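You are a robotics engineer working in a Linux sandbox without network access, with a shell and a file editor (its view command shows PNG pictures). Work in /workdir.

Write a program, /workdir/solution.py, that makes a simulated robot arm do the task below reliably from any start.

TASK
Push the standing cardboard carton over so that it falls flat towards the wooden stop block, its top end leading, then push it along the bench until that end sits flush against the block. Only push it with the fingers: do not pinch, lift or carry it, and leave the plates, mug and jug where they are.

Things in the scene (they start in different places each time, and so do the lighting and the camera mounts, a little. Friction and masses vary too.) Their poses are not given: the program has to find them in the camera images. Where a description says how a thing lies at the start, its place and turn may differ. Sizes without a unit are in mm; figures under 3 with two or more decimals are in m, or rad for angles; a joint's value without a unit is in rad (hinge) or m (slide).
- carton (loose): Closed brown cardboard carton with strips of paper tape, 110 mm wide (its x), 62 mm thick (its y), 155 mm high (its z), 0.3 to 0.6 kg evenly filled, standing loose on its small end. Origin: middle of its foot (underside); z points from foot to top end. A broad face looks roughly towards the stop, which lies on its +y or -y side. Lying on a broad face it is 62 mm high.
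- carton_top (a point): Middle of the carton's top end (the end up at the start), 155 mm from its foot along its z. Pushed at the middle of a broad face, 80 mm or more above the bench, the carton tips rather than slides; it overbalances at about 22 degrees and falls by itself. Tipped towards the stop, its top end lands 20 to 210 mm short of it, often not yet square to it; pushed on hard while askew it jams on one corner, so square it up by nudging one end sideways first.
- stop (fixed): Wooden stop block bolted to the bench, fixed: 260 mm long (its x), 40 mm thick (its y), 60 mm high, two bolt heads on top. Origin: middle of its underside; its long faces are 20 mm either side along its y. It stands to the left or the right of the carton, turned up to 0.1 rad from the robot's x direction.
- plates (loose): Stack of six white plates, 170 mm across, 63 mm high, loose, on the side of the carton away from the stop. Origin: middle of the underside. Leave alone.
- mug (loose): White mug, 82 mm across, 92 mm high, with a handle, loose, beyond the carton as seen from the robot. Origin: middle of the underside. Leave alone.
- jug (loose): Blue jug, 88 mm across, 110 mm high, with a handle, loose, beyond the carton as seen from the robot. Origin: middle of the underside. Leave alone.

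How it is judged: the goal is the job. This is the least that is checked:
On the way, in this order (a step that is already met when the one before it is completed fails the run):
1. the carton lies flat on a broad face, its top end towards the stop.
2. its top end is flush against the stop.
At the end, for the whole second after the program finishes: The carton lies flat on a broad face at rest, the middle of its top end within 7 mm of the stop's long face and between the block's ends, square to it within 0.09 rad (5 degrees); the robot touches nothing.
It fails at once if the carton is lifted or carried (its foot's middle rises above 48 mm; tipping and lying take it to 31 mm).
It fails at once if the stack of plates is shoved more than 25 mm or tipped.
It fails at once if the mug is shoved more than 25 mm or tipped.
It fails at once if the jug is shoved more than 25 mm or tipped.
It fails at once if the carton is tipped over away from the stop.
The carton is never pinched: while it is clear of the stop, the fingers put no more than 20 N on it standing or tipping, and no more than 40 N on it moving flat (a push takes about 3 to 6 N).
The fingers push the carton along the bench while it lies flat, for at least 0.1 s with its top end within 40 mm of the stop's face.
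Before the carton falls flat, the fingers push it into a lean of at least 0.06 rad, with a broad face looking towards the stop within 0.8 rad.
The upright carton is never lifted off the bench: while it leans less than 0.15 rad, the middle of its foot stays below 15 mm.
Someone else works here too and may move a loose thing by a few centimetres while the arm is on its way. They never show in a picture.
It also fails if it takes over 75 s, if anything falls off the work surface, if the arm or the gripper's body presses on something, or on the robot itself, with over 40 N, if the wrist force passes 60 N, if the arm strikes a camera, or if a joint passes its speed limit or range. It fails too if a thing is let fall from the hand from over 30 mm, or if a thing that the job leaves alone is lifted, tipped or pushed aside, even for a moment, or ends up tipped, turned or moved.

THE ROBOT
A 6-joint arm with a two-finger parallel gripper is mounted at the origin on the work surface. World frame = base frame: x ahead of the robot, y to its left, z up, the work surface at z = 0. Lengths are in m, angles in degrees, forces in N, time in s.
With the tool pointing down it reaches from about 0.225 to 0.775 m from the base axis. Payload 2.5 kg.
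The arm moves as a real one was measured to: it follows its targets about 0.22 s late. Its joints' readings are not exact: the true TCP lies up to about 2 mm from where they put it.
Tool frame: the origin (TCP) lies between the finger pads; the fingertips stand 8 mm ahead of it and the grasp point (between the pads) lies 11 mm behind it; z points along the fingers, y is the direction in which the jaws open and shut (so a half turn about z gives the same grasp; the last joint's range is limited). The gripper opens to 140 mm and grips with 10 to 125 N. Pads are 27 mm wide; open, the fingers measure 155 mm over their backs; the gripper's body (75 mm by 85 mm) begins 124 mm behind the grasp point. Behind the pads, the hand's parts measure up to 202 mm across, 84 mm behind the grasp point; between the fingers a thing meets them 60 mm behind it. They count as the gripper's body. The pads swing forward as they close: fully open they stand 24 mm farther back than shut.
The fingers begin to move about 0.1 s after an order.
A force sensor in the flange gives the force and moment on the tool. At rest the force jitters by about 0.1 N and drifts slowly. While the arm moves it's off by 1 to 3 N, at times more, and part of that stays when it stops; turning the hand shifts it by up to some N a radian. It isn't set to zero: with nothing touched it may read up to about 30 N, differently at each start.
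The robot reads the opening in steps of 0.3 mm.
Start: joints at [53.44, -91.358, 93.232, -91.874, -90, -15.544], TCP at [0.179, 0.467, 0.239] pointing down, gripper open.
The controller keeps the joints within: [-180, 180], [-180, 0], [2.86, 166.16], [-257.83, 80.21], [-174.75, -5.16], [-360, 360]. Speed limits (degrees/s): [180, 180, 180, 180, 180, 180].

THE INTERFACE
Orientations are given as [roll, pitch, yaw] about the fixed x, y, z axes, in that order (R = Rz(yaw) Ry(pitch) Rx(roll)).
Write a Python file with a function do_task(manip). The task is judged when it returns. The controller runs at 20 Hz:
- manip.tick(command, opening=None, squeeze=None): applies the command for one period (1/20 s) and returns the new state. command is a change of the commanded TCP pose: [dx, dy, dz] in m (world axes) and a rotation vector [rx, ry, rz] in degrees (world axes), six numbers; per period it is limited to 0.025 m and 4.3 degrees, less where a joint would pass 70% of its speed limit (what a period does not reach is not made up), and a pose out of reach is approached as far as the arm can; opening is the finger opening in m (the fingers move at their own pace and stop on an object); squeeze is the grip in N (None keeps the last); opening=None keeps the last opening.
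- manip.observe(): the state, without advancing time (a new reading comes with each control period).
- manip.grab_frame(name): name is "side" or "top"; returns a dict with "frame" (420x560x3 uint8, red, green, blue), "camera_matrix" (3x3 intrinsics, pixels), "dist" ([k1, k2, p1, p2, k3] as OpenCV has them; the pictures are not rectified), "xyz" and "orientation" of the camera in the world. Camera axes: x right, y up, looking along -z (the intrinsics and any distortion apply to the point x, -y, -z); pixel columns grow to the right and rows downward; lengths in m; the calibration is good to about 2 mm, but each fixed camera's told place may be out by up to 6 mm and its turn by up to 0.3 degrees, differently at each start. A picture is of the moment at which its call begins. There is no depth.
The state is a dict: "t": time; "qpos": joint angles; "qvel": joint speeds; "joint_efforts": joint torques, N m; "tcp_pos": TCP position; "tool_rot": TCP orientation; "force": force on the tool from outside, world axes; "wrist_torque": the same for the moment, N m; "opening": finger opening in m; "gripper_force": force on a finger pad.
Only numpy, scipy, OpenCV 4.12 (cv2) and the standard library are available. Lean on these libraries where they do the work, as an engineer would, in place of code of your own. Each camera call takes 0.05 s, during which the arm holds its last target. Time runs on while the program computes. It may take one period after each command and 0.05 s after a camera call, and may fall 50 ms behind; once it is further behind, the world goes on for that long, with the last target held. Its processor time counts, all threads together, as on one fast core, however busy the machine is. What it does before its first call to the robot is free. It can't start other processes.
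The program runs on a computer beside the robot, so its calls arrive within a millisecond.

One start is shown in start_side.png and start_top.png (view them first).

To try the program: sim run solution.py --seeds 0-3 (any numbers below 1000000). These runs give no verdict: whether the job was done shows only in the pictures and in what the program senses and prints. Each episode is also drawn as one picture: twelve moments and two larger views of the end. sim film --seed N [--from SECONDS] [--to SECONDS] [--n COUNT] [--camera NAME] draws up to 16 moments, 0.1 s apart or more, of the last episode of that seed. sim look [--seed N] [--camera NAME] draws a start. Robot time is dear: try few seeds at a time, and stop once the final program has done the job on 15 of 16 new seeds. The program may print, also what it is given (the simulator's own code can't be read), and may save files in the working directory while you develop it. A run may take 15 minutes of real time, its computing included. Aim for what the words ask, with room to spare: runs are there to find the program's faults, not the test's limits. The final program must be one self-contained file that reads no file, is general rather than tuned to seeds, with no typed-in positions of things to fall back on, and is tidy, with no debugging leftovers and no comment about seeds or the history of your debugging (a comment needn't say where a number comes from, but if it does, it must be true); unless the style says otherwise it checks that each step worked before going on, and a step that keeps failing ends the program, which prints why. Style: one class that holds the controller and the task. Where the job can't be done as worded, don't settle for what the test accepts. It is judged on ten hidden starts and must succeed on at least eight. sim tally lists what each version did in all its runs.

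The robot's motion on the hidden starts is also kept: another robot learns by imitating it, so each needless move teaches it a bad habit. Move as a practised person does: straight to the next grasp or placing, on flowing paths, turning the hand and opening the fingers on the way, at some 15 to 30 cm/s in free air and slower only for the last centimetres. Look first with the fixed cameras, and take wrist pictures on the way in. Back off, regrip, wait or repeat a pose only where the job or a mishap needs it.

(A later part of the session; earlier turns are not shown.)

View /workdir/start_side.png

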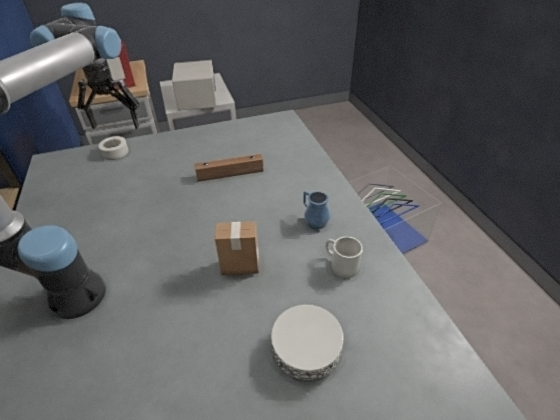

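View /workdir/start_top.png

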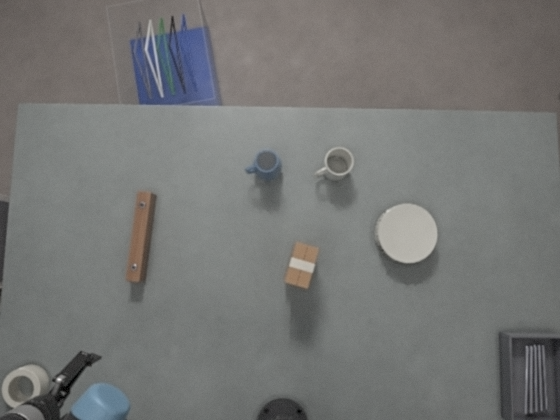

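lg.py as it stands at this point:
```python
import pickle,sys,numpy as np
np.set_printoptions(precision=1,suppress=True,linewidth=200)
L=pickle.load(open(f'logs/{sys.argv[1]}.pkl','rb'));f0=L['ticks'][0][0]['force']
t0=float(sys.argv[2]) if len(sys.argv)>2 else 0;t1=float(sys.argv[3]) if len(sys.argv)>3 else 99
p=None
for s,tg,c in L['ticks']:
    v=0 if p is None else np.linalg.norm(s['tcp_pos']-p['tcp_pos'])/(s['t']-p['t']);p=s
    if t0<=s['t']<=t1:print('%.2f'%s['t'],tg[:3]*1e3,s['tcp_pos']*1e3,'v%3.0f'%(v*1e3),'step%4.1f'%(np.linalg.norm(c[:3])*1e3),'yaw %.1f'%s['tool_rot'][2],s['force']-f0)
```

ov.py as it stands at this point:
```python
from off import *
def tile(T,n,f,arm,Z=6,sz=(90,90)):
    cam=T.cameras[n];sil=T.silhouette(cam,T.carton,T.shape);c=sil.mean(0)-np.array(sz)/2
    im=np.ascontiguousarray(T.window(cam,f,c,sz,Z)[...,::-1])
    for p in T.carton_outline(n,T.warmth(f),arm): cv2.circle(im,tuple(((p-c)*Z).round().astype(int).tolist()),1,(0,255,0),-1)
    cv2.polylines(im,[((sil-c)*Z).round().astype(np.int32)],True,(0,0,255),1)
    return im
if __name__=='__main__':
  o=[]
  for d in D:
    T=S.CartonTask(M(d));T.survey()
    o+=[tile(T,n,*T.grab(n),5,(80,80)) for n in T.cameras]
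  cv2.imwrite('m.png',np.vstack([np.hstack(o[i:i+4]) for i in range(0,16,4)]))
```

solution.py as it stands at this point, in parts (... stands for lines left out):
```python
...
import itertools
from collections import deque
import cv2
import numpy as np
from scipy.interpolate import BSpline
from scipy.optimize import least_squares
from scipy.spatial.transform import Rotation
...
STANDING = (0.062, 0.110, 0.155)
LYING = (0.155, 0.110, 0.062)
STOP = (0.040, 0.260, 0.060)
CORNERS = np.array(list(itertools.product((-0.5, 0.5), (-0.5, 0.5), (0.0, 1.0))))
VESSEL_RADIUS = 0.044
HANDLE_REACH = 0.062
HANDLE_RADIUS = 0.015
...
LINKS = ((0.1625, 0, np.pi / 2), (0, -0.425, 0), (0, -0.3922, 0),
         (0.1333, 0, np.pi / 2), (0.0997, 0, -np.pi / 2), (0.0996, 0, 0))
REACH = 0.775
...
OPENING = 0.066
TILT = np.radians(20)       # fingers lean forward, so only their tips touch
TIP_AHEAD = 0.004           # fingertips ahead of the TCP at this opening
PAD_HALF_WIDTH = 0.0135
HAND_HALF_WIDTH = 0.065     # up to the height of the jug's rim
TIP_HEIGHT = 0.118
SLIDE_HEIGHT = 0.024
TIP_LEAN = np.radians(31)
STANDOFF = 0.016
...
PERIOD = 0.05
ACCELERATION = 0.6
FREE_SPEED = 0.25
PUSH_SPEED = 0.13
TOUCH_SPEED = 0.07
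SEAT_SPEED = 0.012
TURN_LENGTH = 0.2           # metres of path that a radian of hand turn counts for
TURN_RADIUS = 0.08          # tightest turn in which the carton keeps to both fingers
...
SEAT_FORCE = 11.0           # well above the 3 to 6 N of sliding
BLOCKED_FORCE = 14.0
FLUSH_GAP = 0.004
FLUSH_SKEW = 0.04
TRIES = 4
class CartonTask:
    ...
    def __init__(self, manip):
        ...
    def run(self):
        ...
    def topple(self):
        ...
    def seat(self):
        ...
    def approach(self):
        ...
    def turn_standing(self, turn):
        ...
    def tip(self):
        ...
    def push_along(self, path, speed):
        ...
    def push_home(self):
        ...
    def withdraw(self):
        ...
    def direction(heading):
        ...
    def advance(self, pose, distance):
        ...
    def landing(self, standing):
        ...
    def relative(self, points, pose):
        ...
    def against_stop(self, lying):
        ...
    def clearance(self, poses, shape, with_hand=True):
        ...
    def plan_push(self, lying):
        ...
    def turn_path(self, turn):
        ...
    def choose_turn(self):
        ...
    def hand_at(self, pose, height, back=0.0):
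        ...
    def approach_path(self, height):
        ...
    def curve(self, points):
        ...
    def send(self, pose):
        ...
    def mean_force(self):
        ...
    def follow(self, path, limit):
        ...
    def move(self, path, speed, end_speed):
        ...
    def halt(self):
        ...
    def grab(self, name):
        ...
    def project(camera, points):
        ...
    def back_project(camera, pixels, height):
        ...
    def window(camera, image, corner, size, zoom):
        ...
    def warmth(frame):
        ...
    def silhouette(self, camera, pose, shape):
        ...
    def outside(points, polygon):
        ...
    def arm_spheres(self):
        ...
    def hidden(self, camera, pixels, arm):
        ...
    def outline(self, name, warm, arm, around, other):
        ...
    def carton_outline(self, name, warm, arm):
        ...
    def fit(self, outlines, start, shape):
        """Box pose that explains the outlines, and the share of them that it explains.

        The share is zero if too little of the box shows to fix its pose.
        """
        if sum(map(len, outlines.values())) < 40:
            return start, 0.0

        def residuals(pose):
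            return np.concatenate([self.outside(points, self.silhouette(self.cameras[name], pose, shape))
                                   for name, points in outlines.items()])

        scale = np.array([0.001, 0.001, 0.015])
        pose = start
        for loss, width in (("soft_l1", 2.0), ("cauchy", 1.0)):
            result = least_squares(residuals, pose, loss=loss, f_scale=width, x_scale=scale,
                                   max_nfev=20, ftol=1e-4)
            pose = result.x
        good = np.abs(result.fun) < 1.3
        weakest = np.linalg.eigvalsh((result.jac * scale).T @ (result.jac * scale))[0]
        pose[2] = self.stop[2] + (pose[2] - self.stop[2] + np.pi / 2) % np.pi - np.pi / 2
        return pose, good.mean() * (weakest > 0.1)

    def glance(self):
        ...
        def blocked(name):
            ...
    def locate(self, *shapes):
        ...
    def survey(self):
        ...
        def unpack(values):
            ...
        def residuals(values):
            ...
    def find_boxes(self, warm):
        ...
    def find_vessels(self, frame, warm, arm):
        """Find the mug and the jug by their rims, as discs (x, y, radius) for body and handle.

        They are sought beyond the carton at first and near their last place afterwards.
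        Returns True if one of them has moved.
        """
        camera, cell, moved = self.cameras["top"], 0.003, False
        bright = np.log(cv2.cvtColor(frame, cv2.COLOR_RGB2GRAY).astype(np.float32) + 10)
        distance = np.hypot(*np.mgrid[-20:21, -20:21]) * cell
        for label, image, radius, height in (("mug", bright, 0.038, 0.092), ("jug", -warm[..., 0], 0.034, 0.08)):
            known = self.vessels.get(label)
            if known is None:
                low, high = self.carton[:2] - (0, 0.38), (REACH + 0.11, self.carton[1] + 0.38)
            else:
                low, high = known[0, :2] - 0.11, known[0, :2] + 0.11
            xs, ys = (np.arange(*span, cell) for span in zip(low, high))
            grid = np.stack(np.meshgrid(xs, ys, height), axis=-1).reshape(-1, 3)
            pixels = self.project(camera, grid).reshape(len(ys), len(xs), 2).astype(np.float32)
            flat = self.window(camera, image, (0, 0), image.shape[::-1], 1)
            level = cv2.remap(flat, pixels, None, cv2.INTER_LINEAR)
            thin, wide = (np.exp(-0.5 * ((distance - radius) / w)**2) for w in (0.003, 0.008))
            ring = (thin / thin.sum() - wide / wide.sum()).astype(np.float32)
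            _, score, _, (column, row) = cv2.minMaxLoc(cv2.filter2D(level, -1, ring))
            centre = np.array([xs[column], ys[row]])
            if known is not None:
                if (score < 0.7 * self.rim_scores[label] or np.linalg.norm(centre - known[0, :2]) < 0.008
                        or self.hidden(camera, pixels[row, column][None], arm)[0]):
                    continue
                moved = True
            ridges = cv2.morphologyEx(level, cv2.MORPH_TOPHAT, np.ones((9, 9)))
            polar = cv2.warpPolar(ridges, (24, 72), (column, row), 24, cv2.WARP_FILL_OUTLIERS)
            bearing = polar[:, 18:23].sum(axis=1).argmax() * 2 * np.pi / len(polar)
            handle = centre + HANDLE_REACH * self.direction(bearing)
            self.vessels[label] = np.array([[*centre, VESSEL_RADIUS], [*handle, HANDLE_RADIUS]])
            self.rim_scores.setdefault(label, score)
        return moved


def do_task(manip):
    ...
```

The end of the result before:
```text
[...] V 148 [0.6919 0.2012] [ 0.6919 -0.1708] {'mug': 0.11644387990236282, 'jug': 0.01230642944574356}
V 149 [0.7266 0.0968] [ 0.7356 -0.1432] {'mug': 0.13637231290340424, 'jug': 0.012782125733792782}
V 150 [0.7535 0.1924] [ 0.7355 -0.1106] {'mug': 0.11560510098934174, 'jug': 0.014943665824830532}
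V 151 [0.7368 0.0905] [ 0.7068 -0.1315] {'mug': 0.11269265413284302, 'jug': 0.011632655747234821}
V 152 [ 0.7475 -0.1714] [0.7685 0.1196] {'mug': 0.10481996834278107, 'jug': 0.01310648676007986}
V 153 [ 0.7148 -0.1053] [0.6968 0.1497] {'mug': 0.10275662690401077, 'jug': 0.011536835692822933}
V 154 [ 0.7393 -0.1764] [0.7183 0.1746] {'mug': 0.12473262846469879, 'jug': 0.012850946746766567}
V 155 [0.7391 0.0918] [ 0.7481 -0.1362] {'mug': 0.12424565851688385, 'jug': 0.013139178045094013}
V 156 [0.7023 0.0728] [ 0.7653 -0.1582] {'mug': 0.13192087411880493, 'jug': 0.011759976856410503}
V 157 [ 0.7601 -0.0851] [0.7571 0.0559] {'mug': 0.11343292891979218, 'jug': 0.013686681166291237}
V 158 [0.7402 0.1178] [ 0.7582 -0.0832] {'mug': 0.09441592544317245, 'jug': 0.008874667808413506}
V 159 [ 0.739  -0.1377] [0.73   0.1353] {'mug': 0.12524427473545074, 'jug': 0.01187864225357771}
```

```bash
cd /workdir; python3 - <<'E'
s=open('solution.py').read()
def rep(a,b):
    global s
    assert s.count(a)==1,a
    s=s.replace(a,b)
rep('''        distance = np.hypot(*np.mgrid''','''        blue = np.maximum(-warm[..., 0], 0)
        distance = np.hypot(*np.mgrid''')
rep('("jug", -warm[..., 0], 0.034','("jug", blue, 0.034')
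rep('''        good = np.abs(result.fun) < 1.3
''','''        # A narrow side face in shade loses its colour, so an outline may fall short of the box.
        good = (result.fun < 1.3) & (result.fun > -3)
''')
open('solution.py','w').write(s)
E
python3 off2.py | grep -v ^V| awk '$3=="True" || $6!="0.0" || $2<0.93'; cat solution.py tail.py > dev.py; sim run dev.py --seeds 138,145,126,107
```

```text
102 1.00 False 0.014 0.012 0.15 [ 0.1046 -0.085  -0.0116] end -69 clr 128 bad 0.000 maxskew 0.26
123 1.00 False 0.017 0.007 0.25 [ 0.0325 -0.0749  0.262 ] end -70 clr 95 bad 0.000 maxskew 0.26
124 1.00 False 0.014 0.009 -0.15 [ 0.1099  0.0889 -0.0963] end 67 clr 112 bad 0.000 maxskew 0.31
126 1.00 False 0.014 0.008 -0.15 [0.0312 0.074  0.0635] end 74 clr 122 bad 0.000 maxskew 0.06
138 1.00 False 0.014 0.008 -0.5 [ 0.216   0.0853 -0.0418] end 69 clr 31 bad 0.000 maxskew 0.12
153 1.00 False 0.014 0.009 -0.25 [ 0.1298  0.0582 -0.0326] end 56 clr 34 bad 0.000 maxskew 0.03
seed 138: ran (12.85 s)
  peaks (forces smoothed over 0.04 s; joint_speed as a share of its limit): {'wrist_N': 18.39, 'joint_speed': 0.23}
  printed:
    0.10 survey None [ 0.596  0.076 -1.162] [0.285 0.167 0.47 ]
    2.70 approach -0.5 [ 0.597  0.076 -1.175] [0.284 0.166 0.458]
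    5.05 turn_standing None [ 0.603  0.037 -1.675] [ 0.226  0.084 -0.042]
    5.55 approach 0.0 [ 0.603  0.036 -1.717] [ 0.227  0.076 -0.085]
      7.35 fit {'top': 95, 'side': 153} [ 1.399 -9.836 17.073] 1.00
    7.35 locate None [ 0.588 -0.081 -1.7  ] [ 0.217  0.079 -0.068]
    7.35 tip None [ 0.588 -0.081 -1.7  ] [ 0.217  0.079 -0.068]
    7.75 approach 0.0 [ 0.588 -0.08  -1.701] [ 0.218  0.079 -0.068]
    10.70 push_home True [ 0.558 -0.296 -1.633] [-0.     0.067  0.   ]
    11.55 locate None [ 0.559 -0.296 -1.631] [-0.     0.068  0.001]
    Carton flush: gap -0.1 mm, 68 mm off the block's middle, skew 0.1 deg
    log 484_388
seed 145: ran (11.95 s)
  peaks (forces smoothed over 0.04 s; joint_speed as a share of its limit): {'wrist_N': 15.64, 'joint_speed': 0.17}
  printed:
    0.10 survey None [ 0.558 -0.054 -1.723] [ 0.017 -0.001 -0.209]
    2.85 approach 0.0 [ 0.557 -0.054 -1.719] [ 0.016 -0.001 -0.205]
      4.65 fit {'top': 56, 'side': 118} [ 1.074 -6.33  22.67 ] 1.00
    4.65 locate None [ 0.542 -0.168 -1.696] [ 0.01   0.001 -0.182]
    4.65 tip None [ 0.542 -0.168 -1.696] [ 0.01   0.001 -0.182]
    5.05 approach 0.0 [ 0.543 -0.168 -1.689] [ 0.01   0.003 -0.175]
    9.80 push_home True [ 0.529 -0.178 -1.514] [-0.001  0.002  0.   ]
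      10.65 fit {'top': 96, 'side': 87} [ 5.037  1.632 15.491] 1.00
    10.65 locate None [ 0.534 -0.176 -1.499] [0.    0.008 0.015]
    Carton flush: gap 0.4 mm, 8 mm off the block's middle, skew 0.9 deg
    log 533_274
seed 126: ran (11.4 s)
  peaks (forces smoothed over 0.04 s; joint_speed as a share of its limit): {'wrist_N': 15.87, 'joint_speed': 0.34}; upsets: ['carton was moved 18 mm at 2.4 s']
  printed:
    0.10 survey None [0.514 0.036 1.868] [0.056 0.1   0.206]
      2.55 fit {'side': 104} [ 1.561 19.79   3.363] 1.00
    3.70 approach -0.15 [0.516 0.054 1.874] [0.04  0.097 0.212]
    4.85 turn_standing None [0.513 0.065 1.724] [0.024 0.071 0.062]
    5.35 approach 0.0 [0.513 0.064 1.758] [0.026 0.077 0.096]
      7.10 fit {'top': 105, 'side': 37} [-1.782  4.821 11.763] 1.00
    7.10 locate None [0.491 0.175 1.77 ] [0.021 0.079 0.108]
    7.10 tip None [0.491 0.175 1.77 ] [0.021 0.079 0.108]
    7.50 approach 0.0 [0.491 0.176 1.764] [0.021 0.079 0.102]
    9.25 push_home True [0.481 0.195 1.662] [0.   0.08 0.  ]
    10.10 locate None [0.482 0.195 1.682] [0.001 0.08  0.02 ]
    Carton flush: gap 0.6 mm, 80 mm off the block's middle, skew 1.1 deg
    log 551_299
seed 107: ran (9.55 s)
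  peaks (forces smoothed over 0.04 s; joint_speed as a share of its limit): {'wrist_N': 17.16, 'joint_speed': 0.18}
  printed:
    0.10 survey None [ 0.592 -0.051 -1.673] [ 0.121  0.059 -0.202]
      2.65 fit {'side': 145} [ -1.944  -0.78  -62.253] 1.00
    2.90 approach 0.0 [ 0.592 -0.051 -1.721] [ 0.123  0.05  -0.25 ]
      4.70 fit {'top': 86, 'side': 143} [ 3.142 -7.641 16.768] 0.91
    4.70 locate None [ 0.579 -0.166 -1.704] [ 0.114  0.053 -0.233]
    4.70 tip None [ 0.579 -0.166 -1.704] [ 0.114  0.053 -0.233]
      5.05 fit {'side': 145} [-0.079  0.136 -1.554] 0.83
    5.10 approach 0.0 [ 0.579 -0.166 -1.71 ] [ 0.115  0.053 -0.239]
    7.40 push_home True [ 0.56  -0.281 -1.471] [-0.     0.041  0.   ]
    8.25 locate None [ 0.56  -0.282 -1.471] [-0.001  0.041  0.   ]
    Carton flush: gap -1.2 mm, 41 mm off the block's middle, skew 0.0 deg
    log 528_382
seed 107 drawn, picture: /workdir/pics/film_14_107.png
seed 126 drawn, picture: /workdir/pics/film_14_126.png
seed 138 drawn, picture: /workdir/pics/film_14_138.png
seed 145 drawn, picture: /workdir/pics/film_14_145.png
4 run
Traceback (most recent call last):
  File "/workdir/off2.py", line 19, in <module>
    cv2.imwrite('m2.png',np.hstack(big[:4]))
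                         ~~~~~~~~~^^^^^^^^^
ValueError: need at least one array to concatenate
```

View /workdir/pics/film_14_138.png

View /workdir/pics/film_14_126.png

View /workdir/pics/film_14_107.png

```bash
cd /workdir; python3 lg.py 551_299 2 6; python3 lg.py 533_274 5 10 | awk 'NR%3==0'
cat > ov2.py <<'E'
import sys
from ov import *
o=[]
for nm in sys.argv[1:]:
    L=pickle.load(open(f'logs/{nm}.pkl','rb'));fr=L['frames']
    for n,r,st,c,sh in fr[5:]:
        T=S.CartonTask(M((st,{n:r})));T.cameras=L['cameras'];T.stop=L['stop'];T.carton=c;T.shape=sh
        f,arm=T.grab(n);Z=2;sz=(150,150);im=tile(T,n,f,arm,Z,sz);cam=T.cameras[n]
        c0=T.silhouette(cam,c,sh).mean(0)-75;g=np.mgrid[0:150,0:150][::-1].reshape(2,-1).T+c0
        h=cv2.resize(T.hidden(cam,g,arm).reshape(150,150).astype(np.uint8),(300,300));cv2.drawContours(im,cv2.findContours(h,1,1)[0],-1,(255,255,0))
        cv2.putText(im,'%.2f'%st['t'],(5,20),0,.6,(0,255,255));o.append(im)
while len(o)%6:o.append(0*o[0])
cv2.imwrite('m.png',np.vstack([np.hstack(o[i:i+6]) for i in range(0,len(o),6)]))
E
python3 ov2.py 551_299 528_382
```

View /workdir/m.png

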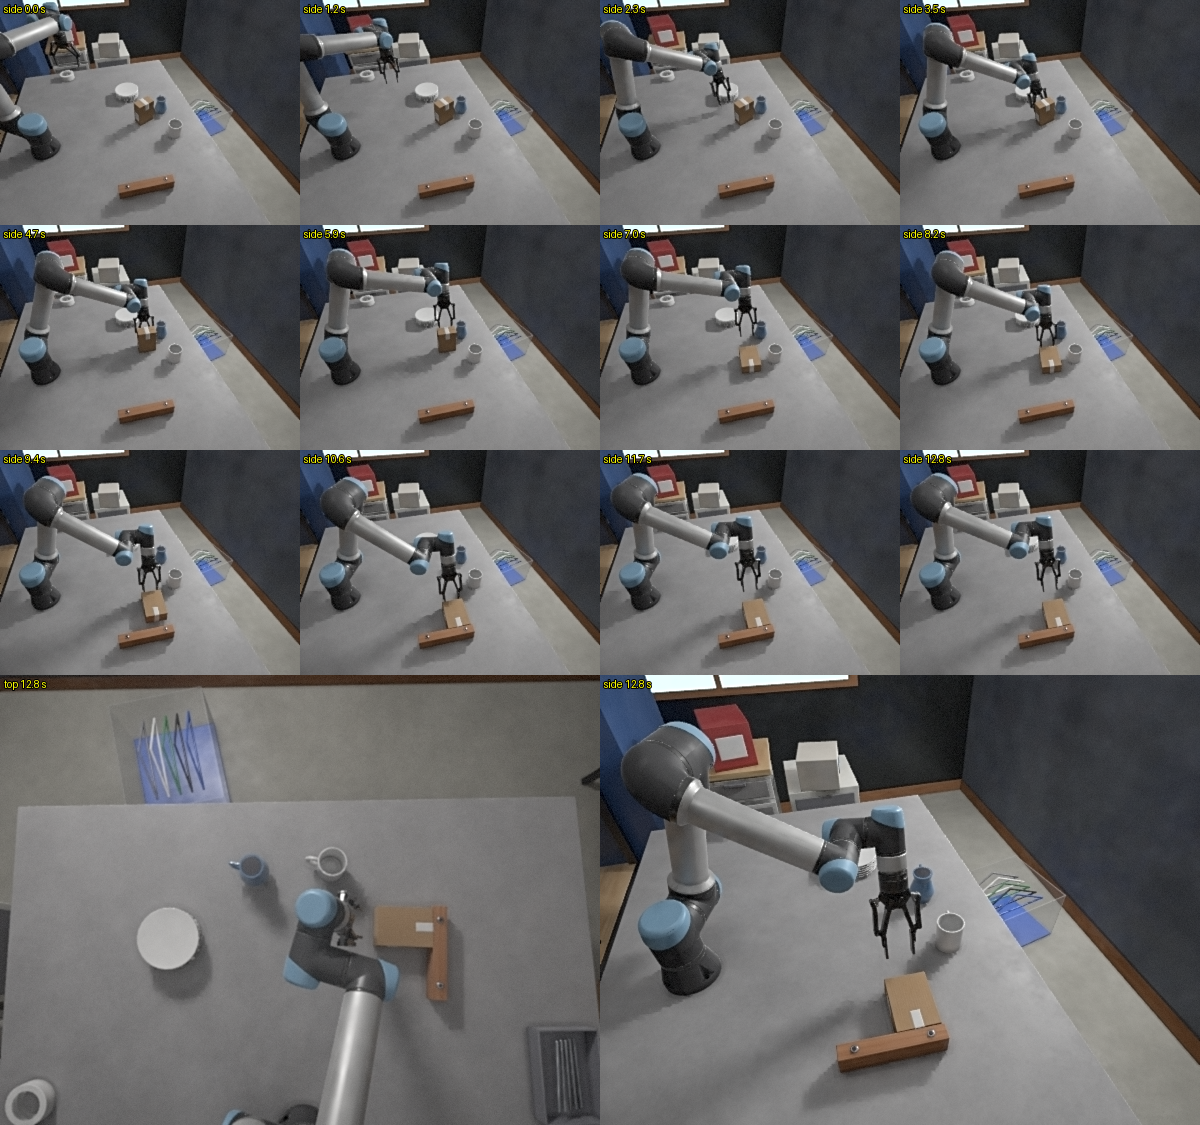

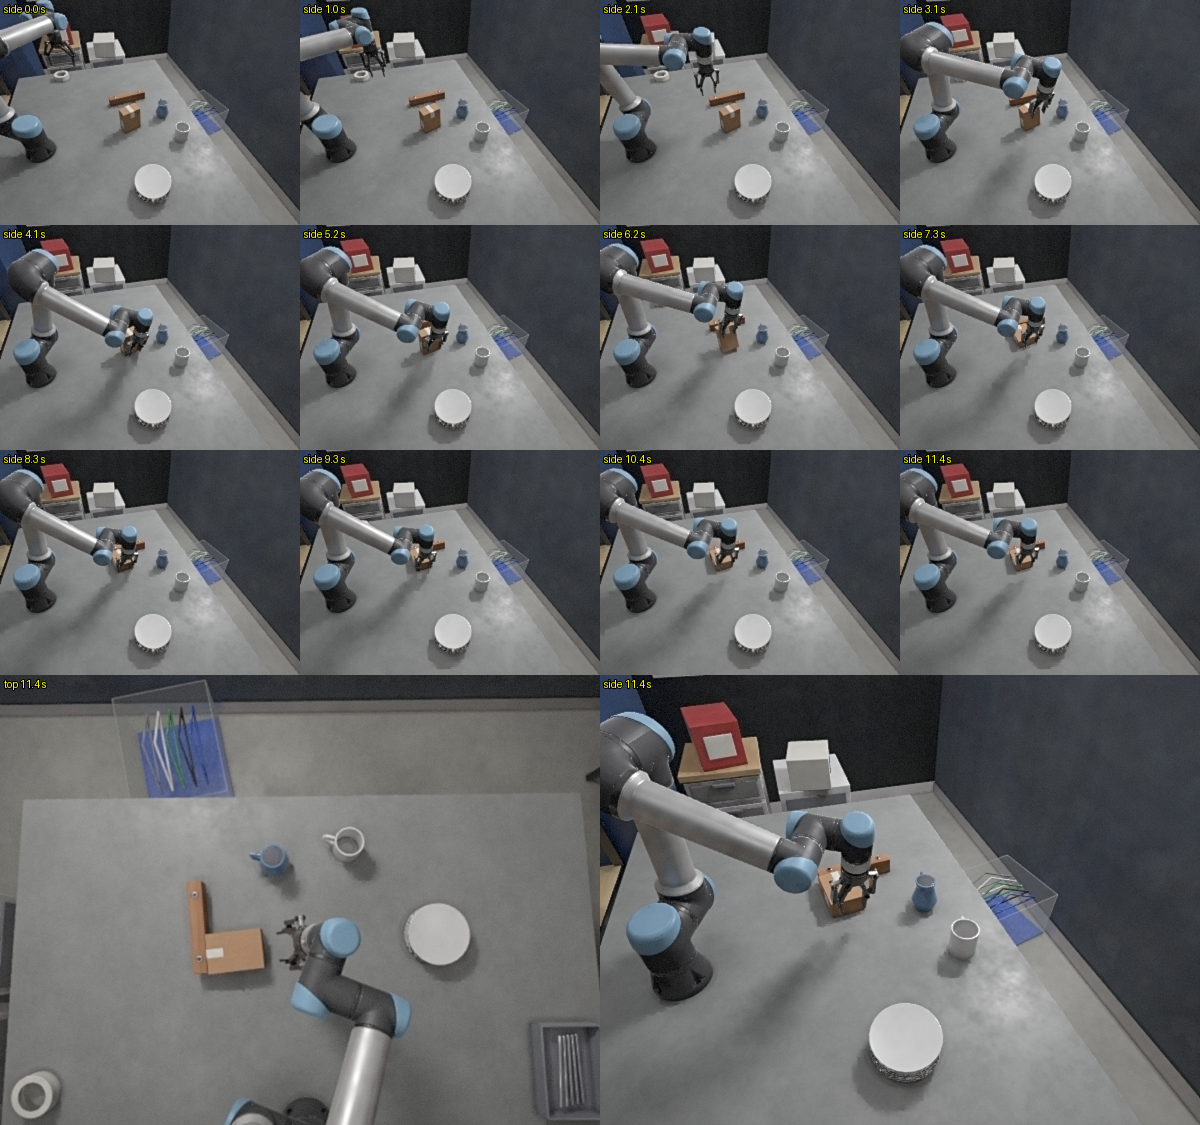

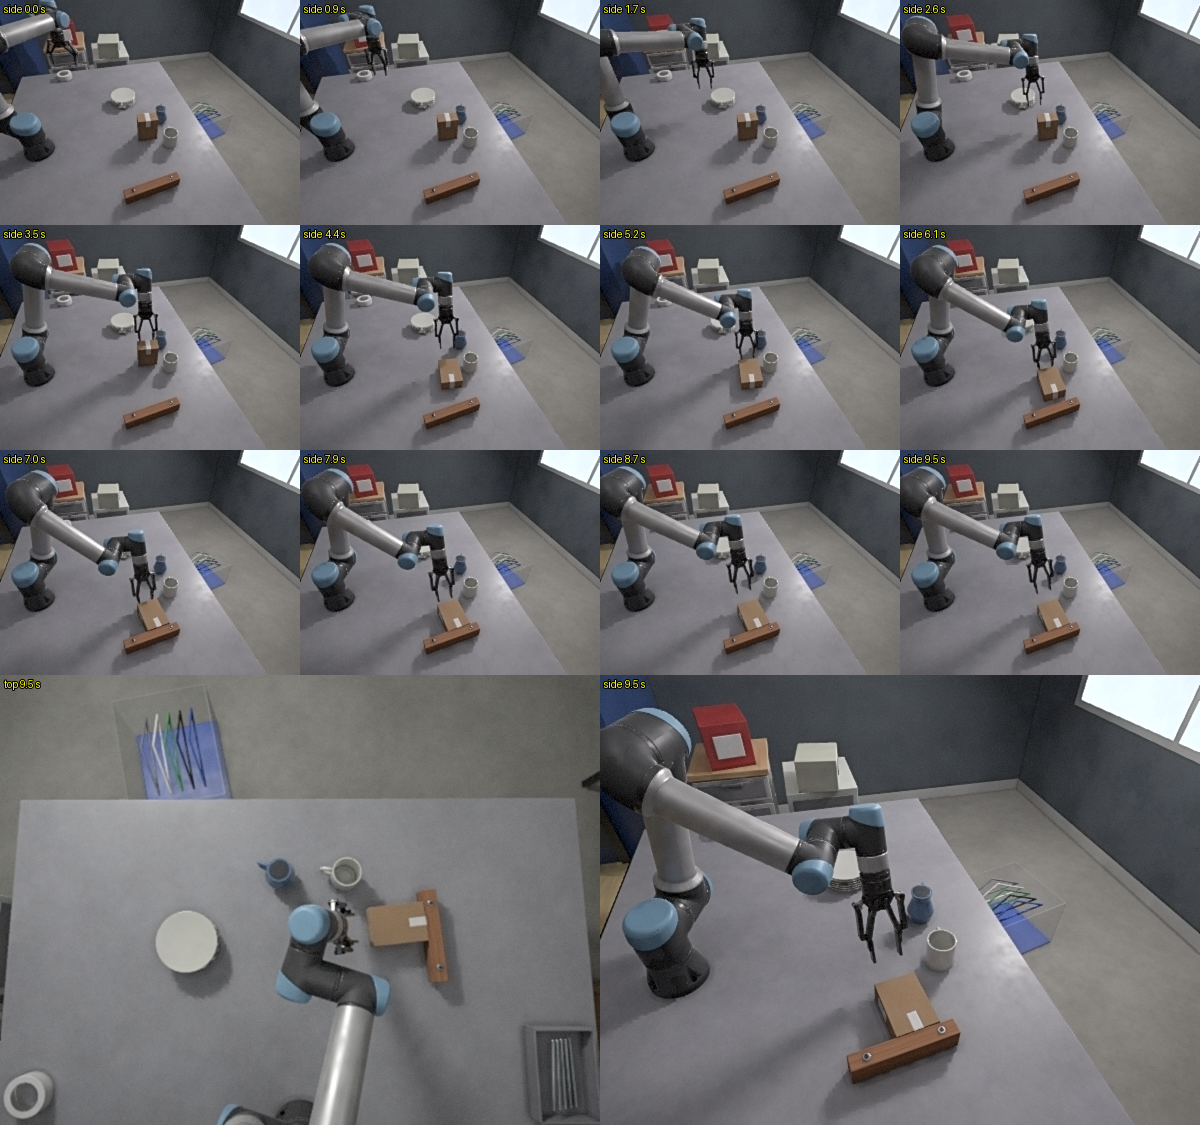

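```text
2.00 [425.5 130.8 214.2] [403.6 162.9 216.6] v245 step12.1 yaw 93.4 [ 0.4 -0.6  0.6]
2.10 [432.5 121.  213.4] [417.3 143.9 215.2] v235 step24.3 yaw 94.9 [ 2.6  0.4 -0.2]
2.15 [446.6 101.2 211.8] [423.4 135.2 214.6] v212 step12.1 yaw 95.5 [0.2 1.  0.4]
2.20 [453.6  91.4 211.1] [430.5 125.5 214. ] v241 step12.2 yaw 96.3 [-0.   1.6 -0.2]
2.25 [460.7  81.5 210.3] [437.9 115.2 213.2] v254 step12.2 yaw 97.1 [-0.9 -0.1  0.7]
2.30 [467.6  71.5 209.5] [445.3 104.9 212.4] v254 step12.2 yaw 97.9 [0.3 2.  0.6]
2.35 [474.6  61.6 208.6] [452.6  94.7 211.7] v252 step12.2 yaw 98.7 [-1.5 -0.1 -0.7]
2.40 [481.5  51.6 207.8] [459.7  84.5 210.9] v250 step12.2 yaw 99.4 [-0.3  1.  -0.4]
2.45 [488.4  41.6 207. ] [466.8  74.3 210.1] v248 step12.2 yaw 100.2 [-0.3  2.   0. ]
2.50 [495.3  31.6 206.1] [473.9  64.2 209.3] v247 step12.2 yaw 100.9 [0.5 1.9 0.5]
2.60 [502.   21.5 205.2] [487.2  44.7 207.6] v237 step22.2 yaw 102.3 [ 0.7 -1.2  0.2]
2.65 [522.2  12.4 204.1] [493.6  36.8 207. ] v204 step11.9 yaw 103.0 [-1.5 -0.1 -0.8]
2.70 [530.3   3.8 202.6] [501.8  29.  206.6] v226 step12.4 yaw 104.0 [-0.6 -0.5  0.9]
2.75 [535.5  -7.3 200.6] [510.5  21.  205.7] v238 step12.5 yaw 104.9 [0.2 0.9 0.5]
2.80 [539.5 -18.9 198.3] [518.5  12.1 204.4] v240 step12.3 yaw 105.7 [0.3 1.  1.4]
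2.90 [542.5 -28.5 191.1] [530.9  -6.3 199.4] v228 step24.5 yaw 106.7 [-0.2 -1.4  0.2]
2.95 [545.5 -37.9 168.6] [535.4 -14.2 195.3] v199 step12.8 yaw 107.0 [-0.7  1.2  3.3]
3.00 [546.2 -40.1 156.1] [539.  -21.4 188. ] v218 step12.5 yaw 107.2 [1.8 0.5 1.3]
3.10 [546.6 -41.4 143.7] [543.4 -32.  168.5] v226 step24.5 yaw 107.4 [ 0.5 -1.6  0. ]
3.15 [546.8 -42.1 119.2] [544.8 -35.4 158.8] v208 step13.0 yaw 107.4 [ 0.5 -1.4  2.8]
3.20 [546.7 -41.8 106.2] [546.  -37.9 147.3] v238 step12.5 yaw 107.5 [ 0.9 -0.7  2. ]
3.30 [546.5 -41.2  93.7] [546.7 -40.2 122.5] v249 step24.5 yaw 107.5 [-0.6  0.3 -1.4]
3.35 [545.6 -38.2  69.4] [547.  -40.6 111.4] v223 step13.0 yaw 107.5 [ 0.2 -1.2  1.3]
3.40 [544.7 -35.3  56.8] [547.1 -40.1  98.9] v250 step12.2 yaw 107.5 [0.7 0.8 1.2]
3.50 [543.4 -31.2  45.3] [545.9 -36.9  73.7] v255 step19.3 yaw 107.5 [ 0.5  0.6 -0.3]
3.55 [539.9 -20.3  29.7] [545.1 -34.5  63.3] v215 step 7.6 yaw 107.5 [1.  0.1 0.8]
3.60 [538.  -14.1  25.7] [543.9 -30.6  53.2] v216 step 6.2 yaw 107.5 [-0.4 -1.5 -0.4]
3.70 [536.2  -8.5  23.8] [540.4 -20.7  37.7] v187 step 6.5 yaw 107.5 [ 1.6  0.  -1.3]
3.75 [534.2  -2.3  23.1] [538.9 -16.4  32.9] v134 step 3.5 yaw 107.5 [ 0.8 -0.5 -0.3]
3.80 [533.    0.9  23.1] [537.5 -12.   29.6] v113 step 3.5 yaw 107.5 [ 0.4  0.  -0.6]
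3.85 [531.8   4.2  23.1] [536.1  -7.9  27.3] v 98 step 3.5 yaw 107.5 [-0.1 -0.1 -0.2]
3.90 [530.6   7.5  23.1] [534.7  -4.   25.8] v 87 step 3.5 yaw 107.5 [ 0.1 -0.6  0.8]
3.95 [529.3  10.7  23.1] [533.4  -0.4  24.9] v 81 step 1.5 yaw 107.5 [ 1.1 -0.6  0.4]
4.00 [528.3  11.8  23.1] [532.2   3.   24.2] v 73 step 1.5 yaw 107.4 [ 0.1 -0.  -0.2]
4.05 [527.2  12.8  23.1] [531.    5.9  23.8] v 62 step 1.5 yaw 107.1 [ 0.6 -1.  -0.2]
4.10 [526.2  13.9  23.1] [529.8   8.2  23.6] v 52 step 1.5 yaw 106.6 [ 0.8 -0.4  0.6]
4.15 [525.2  14.9  23.1] [528.7  10.   23.4] v 44 step 1.5 yaw 106.0 [-0.1 -0.2 -0.3]
4.20 [524.2  16.   23.1] [527.6  11.6  23.3] v 39 step 1.5 yaw 105.3 [ 0.9 -1.6 -0. ]
4.25 [523.2  17.1  23.1] [526.6  12.8  23.3] v 30 step 1.5 yaw 104.5 [ 0.6 -2.1  1.3]
4.30 [522.3  18.2  23.1] [525.6  14.   23.3] v 32 step 1.5 yaw 103.7 [ 1.6 -3.1  0.7]
4.35 [521.3  19.3  23.1] [524.6  15.2  23.3] v 31 step 1.3 yaw 102.9 [ 1.9 -1.7  0.5]
4.40 [520.5  20.3  23.1] [523.7  16.4  23.2] v 31 step 0.5 yaw 102.0 [ 0.6 -2.5  1. ]
4.45 [520.2  20.7  23.1] [522.8  17.5  23.2] v 28 step 0.3 yaw 101.2 [ 0.6 -2.9  2.4]
4.50 [520.   20.9  23.1] [522.   18.4  23.3] v 24 step 0.0 yaw 100.5 [ 1.3 -2.4  1.9]
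4.55 [520.   20.9  23.1] [521.4  19.1  23.2] v 18 step 2.1 yaw 100.0 [ 0.7 -2.4  1.7]
4.60 [520.2  19.5  24.7] [521.   19.5  23.4] v 12 step 3.6 yaw 99.6 [ 0.6 -2.  -0.3]
4.65 [520.6  17.   27.3] [520.7  19.5  23.8] v 11 step 5.1 yaw 99.3 [ 0.7 -0.9 -0.9]
4.70 [521.2  13.5  30.9] [520.5  18.8  24.9] v 25 step 6.6 yaw 99.1 [0.7 0.  0.1]
4.75 [521.9   9.   35.7] [520.6  17.2  26.7] v 49 step 7.6 yaw 99.0 [ 0.1  0.4 -0.6]
4.80 [522.7   3.8  41.2] [521.   14.8  29.4] v 74 step 5.8 yaw 98.9 [-0.2 -0.5 -0.1]
4.85 [523.3  -0.2  45.4] [521.5  11.5  32.9] v 95 step 4.4 yaw 98.9 [ 0.1 -0.1  0.5]
4.90 [523.7  -3.2  48.5] [522.2   8.   36.6] v104 step 5.9 yaw 98.8 [ 0.6 -0.9 -0.5]
4.95 [524.3  -6.5  53.3] [522.7   4.5  40.5] v104 step 7.4 yaw 98.8 [ 0.3 -0.2 -0. ]
5.00 [524.7  -9.1  60.2] [523.2   1.   44.6] v108 step 8.9 yaw 98.8 [ 0.1  0.2 -0.5]
5.05 [524.9 -10.7  68.9] [523.7  -2.1  49.5] v117 step10.4 yaw 98.8 [-0.  -0.  -0.2]
5.15 [525.  -11.4  79.3] [524.6  -7.   62.1] v135 step21.8 yaw 98.8 [ 0.5 -0.5 -0.2]
5.20 [524.8 -10.  101.1] [524.7  -8.4  69. ] v141 step 8.3 yaw 98.7 [ 1.2 -0.6 -2.7]
5.25 [524.4  -7.4 108.9] [524.9  -9.   77.8] v177 step 6.9 yaw 98.7 [-0.1 -0.9 -1. ]
5.35 [523.7  -3.2 114.3] [525.   -7.6  95.3] v176 step 8.5 yaw 98.8 [-0.4 -2.1  1.9]
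5.40 [522.5   4.7 117.1] [524.8  -5.8 101.8] v134 step 4.5 yaw 98.8 [-0.3 -1.5  1.2]
5.45 [522.3   9.2 117.1] [524.3  -2.9 106.7] v115 step 4.5 yaw 98.8 [-0.3 -1.6  1.9]
5.50 [522.1  13.8 117.1] [523.8   0.7 110.2] v102 step 4.5 yaw 99.0 [-0.3 -0.4  1.4]
5.55 [521.9  18.3 117.1] [523.3   4.7 112.7] v 94 step 4.8 yaw 99.3 [ 0.4 -1.4  1.3]
5.60 [521.2  22.8 118.8] [522.8   9.  114.4] v 92 step 5.0 yaw 99.6 [ 0.6 -1.3  0.1]
5.65 [520.4  27.2 120.9] [522.3  13.3 115.9] v 92 step 5.0 yaw 100.0 [ 0.2 -1.2  0.4]
5.70 [519.5  31.7 122.9] [521.8  17.7 117.5] v 94 step 5.0 yaw 100.2 [ 0.6 -0.2 -0.4]
5.75 [518.7  36.3 124.6] [521.2  22.  119.1] v 93 step 5.0 yaw 100.4 [ 1.  -1.9 -0.2]
5.80 [517.8  41.  126.2] [520.5  26.4 120.9] v 96 step 5.0 yaw 100.5 [ 0.1 -2.5  2. ]
5.85 [516.9  45.7 127.6] [519.8  30.9 122.6] v 97 step 5.0 yaw 100.6 [ 0.6 -2.6  2.4]
5.90 [516.   50.4 128.9] [519.   35.5 124.3] v 99 step 5.0 yaw 100.6 [-0.1 -2.7  2.4]
5.95 [515.1  55.2 129.9] [518.2  40.2 125.8] v100 step 5.0 yaw 100.7 [ 0.4 -2.3  2.7]
6.00 [514.2  60.1 130.8] [517.3  44.9 127.2] v100 step 5.0 yaw 100.7 [ 0.7 -2.2  1.4]
5.15 [555.5 -64.2  23.1] [557.4 -50.9  29.6] v106 step 2.9 yaw 82.6 [-0.6  0.1 -1.9]
5.30 [554.5 -71.8  23.1] [555.8 -62.2  24.9] v 72 step 1.8 yaw 82.9 [-0.3 -0.7 -1.4]
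5.45 [553.9 -76.   23.1] [554.7 -70.2  23.6] v 46 step 0.6 yaw 83.0 [-0.5 -0.2 -1.1]
5.60 [553.  -76.8  23.1] [554.  -74.6  23.2] v 22 step 0.4 yaw 83.2 [-0.6  0.2 -0.9]
5.75 [551.8 -77.   23.1] [553.  -76.2  23.2] v 10 step 0.4 yaw 83.5 [-0.3 -0.1 -1.4]
5.90 [550.7 -77.3  23.1] [551.9 -76.9  23.1] v  8 step 0.4 yaw 83.9 [-0.1  0.3 -0.8]
6.05 [549.5 -77.6  23.1] [550.8 -77.2  23.2] v  8 step 0.4 yaw 84.2 [ 1.   0.7 -0.8]
6.20 [548.3 -77.9  23.1] [549.7 -77.5  23.2] v  8 step 0.4 yaw 84.6 [ 0.3  0.2 -1.4]
6.35 [547.2 -78.2  23.1] [548.5 -77.8  23.2] v  8 step 0.4 yaw 85.0 [ 0.6  0.1 -0.8]
6.50 [546.  -78.5  23.1] [547.3 -78.1  23.2] v  8 step 0.4 yaw 85.4 [ 0.7  0.8 -0.6]
6.65 [544.9 -78.8  23.1] [546.2 -78.4  23.2] v  8 step 0.4 yaw 85.8 [ 0.3  0.3 -0.7]
6.80 [543.7 -79.1  23.1] [545.  -78.7  23.2] v  8 step 0.4 yaw 86.2 [ 0.4  0.5 -0.9]
6.95 [542.5 -79.4  23.1] [543.8 -79.   23.2] v  8 step 0.4 yaw 86.5 [ 0.2  0.1 -0.7]
7.10 [541.4 -79.7  23.1] [542.7 -79.3  23.2] v  8 step 0.4 yaw 86.9 [ 0.4  0.3 -1.4]
7.25 [540.2 -80.   23.1] [541.5 -79.6  23.2] v  8 step 0.4 yaw 87.3 [ 0.3  0.7 -0.8]
7.40 [539.1 -80.4  23.1] [540.4 -80.   23.2] v  8 step 0.4 yaw 87.7 [ 0.2  0.6 -1.2]
7.55 [537.9 -80.7  23.1] [539.2 -80.3  23.2] v  8 step 0.4 yaw 88.1 [ 0.9  0.6 -0.4]
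7.70 [536.8 -81.1  23.1] [538.1 -80.6  23.2] v  8 step 0.4 yaw 88.5 [ 0.6  0.4 -0.7]
7.85 [535.7 -81.4  23.1] [537.  -80.9  23.2] v  8 step 0.4 yaw 88.8 [ 0.5  0.6 -0.8]
8.00 [534.5 -81.8  23.1] [535.8 -81.3  23.2] v  8 step 0.4 yaw 89.2 [ 1.   0.4 -1.2]
8.15 [533.4 -82.2  23.1] [534.7 -81.7  23.2] v  8 step 0.4 yaw 89.6 [ 0.6  0.4 -1.1]
8.30 [532.2 -82.6  23.1] [533.6 -82.   23.2] v  8 step 0.4 yaw 90.0 [ 0.5  0.8 -1.1]
8.45 [531.1 -82.9  23.1] [532.4 -82.4  23.2] v  8 step 0.4 yaw 90.4 [ 0.7  0.4 -1. ]
8.60 [530.  -83.3  23.1] [531.3 -82.8  23.2] v  8 step 0.4 yaw 90.8 [ 0.7  0.2 -0.8]
8.75 [528.9 -83.7  23.1] [530.2 -83.2  23.2] v  8 step 0.4 yaw 91.2 [ 0.4  0.5 -0.9]
8.90 [527.7 -84.2  23.1] [529.  -83.6  23.2] v  8 step 0.4 yaw 91.5 [ 0.6  0.6 -0.7]
9.05 [526.6 -84.6  23.1] [527.9 -84.   23.2] v  8 step 0.4 yaw 91.9 [ 0.6  0.9 -0.6]
9.20 [525.5 -85.   23.1] [526.8 -84.4  23.2] v  8 step 0.4 yaw 92.3 [ 0.7  0.7 -1.1]
9.35 [524.4 -85.4  23.1] [525.7 -84.9  23.2] v  8 step 0.4 yaw 92.7 [ 0.9  0.6 -0.9]
9.50 [524.  -86.7  23.1] [524.7 -85.4  23.2] v  7 step 0.6 yaw 93.0 [ 0.1  1.  -0.6]
9.65 [524.1 -88.5  23.1] [524.3 -86.4  23.1] v  6 step 0.6 yaw 93.2 [0.4 5.5 0.6]
9.80 [524.2 -90.3  23.1] [524.6 -87.1  23. ] v  5 step 3.4 yaw 93.3 [-0.  15.2  4.6]
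9.95 [524.2 -82.4  23.1] [524.6 -86.4  23.1] v  9 step 4.5 yaw 93.3 [1.2 3.8 0.1]
```

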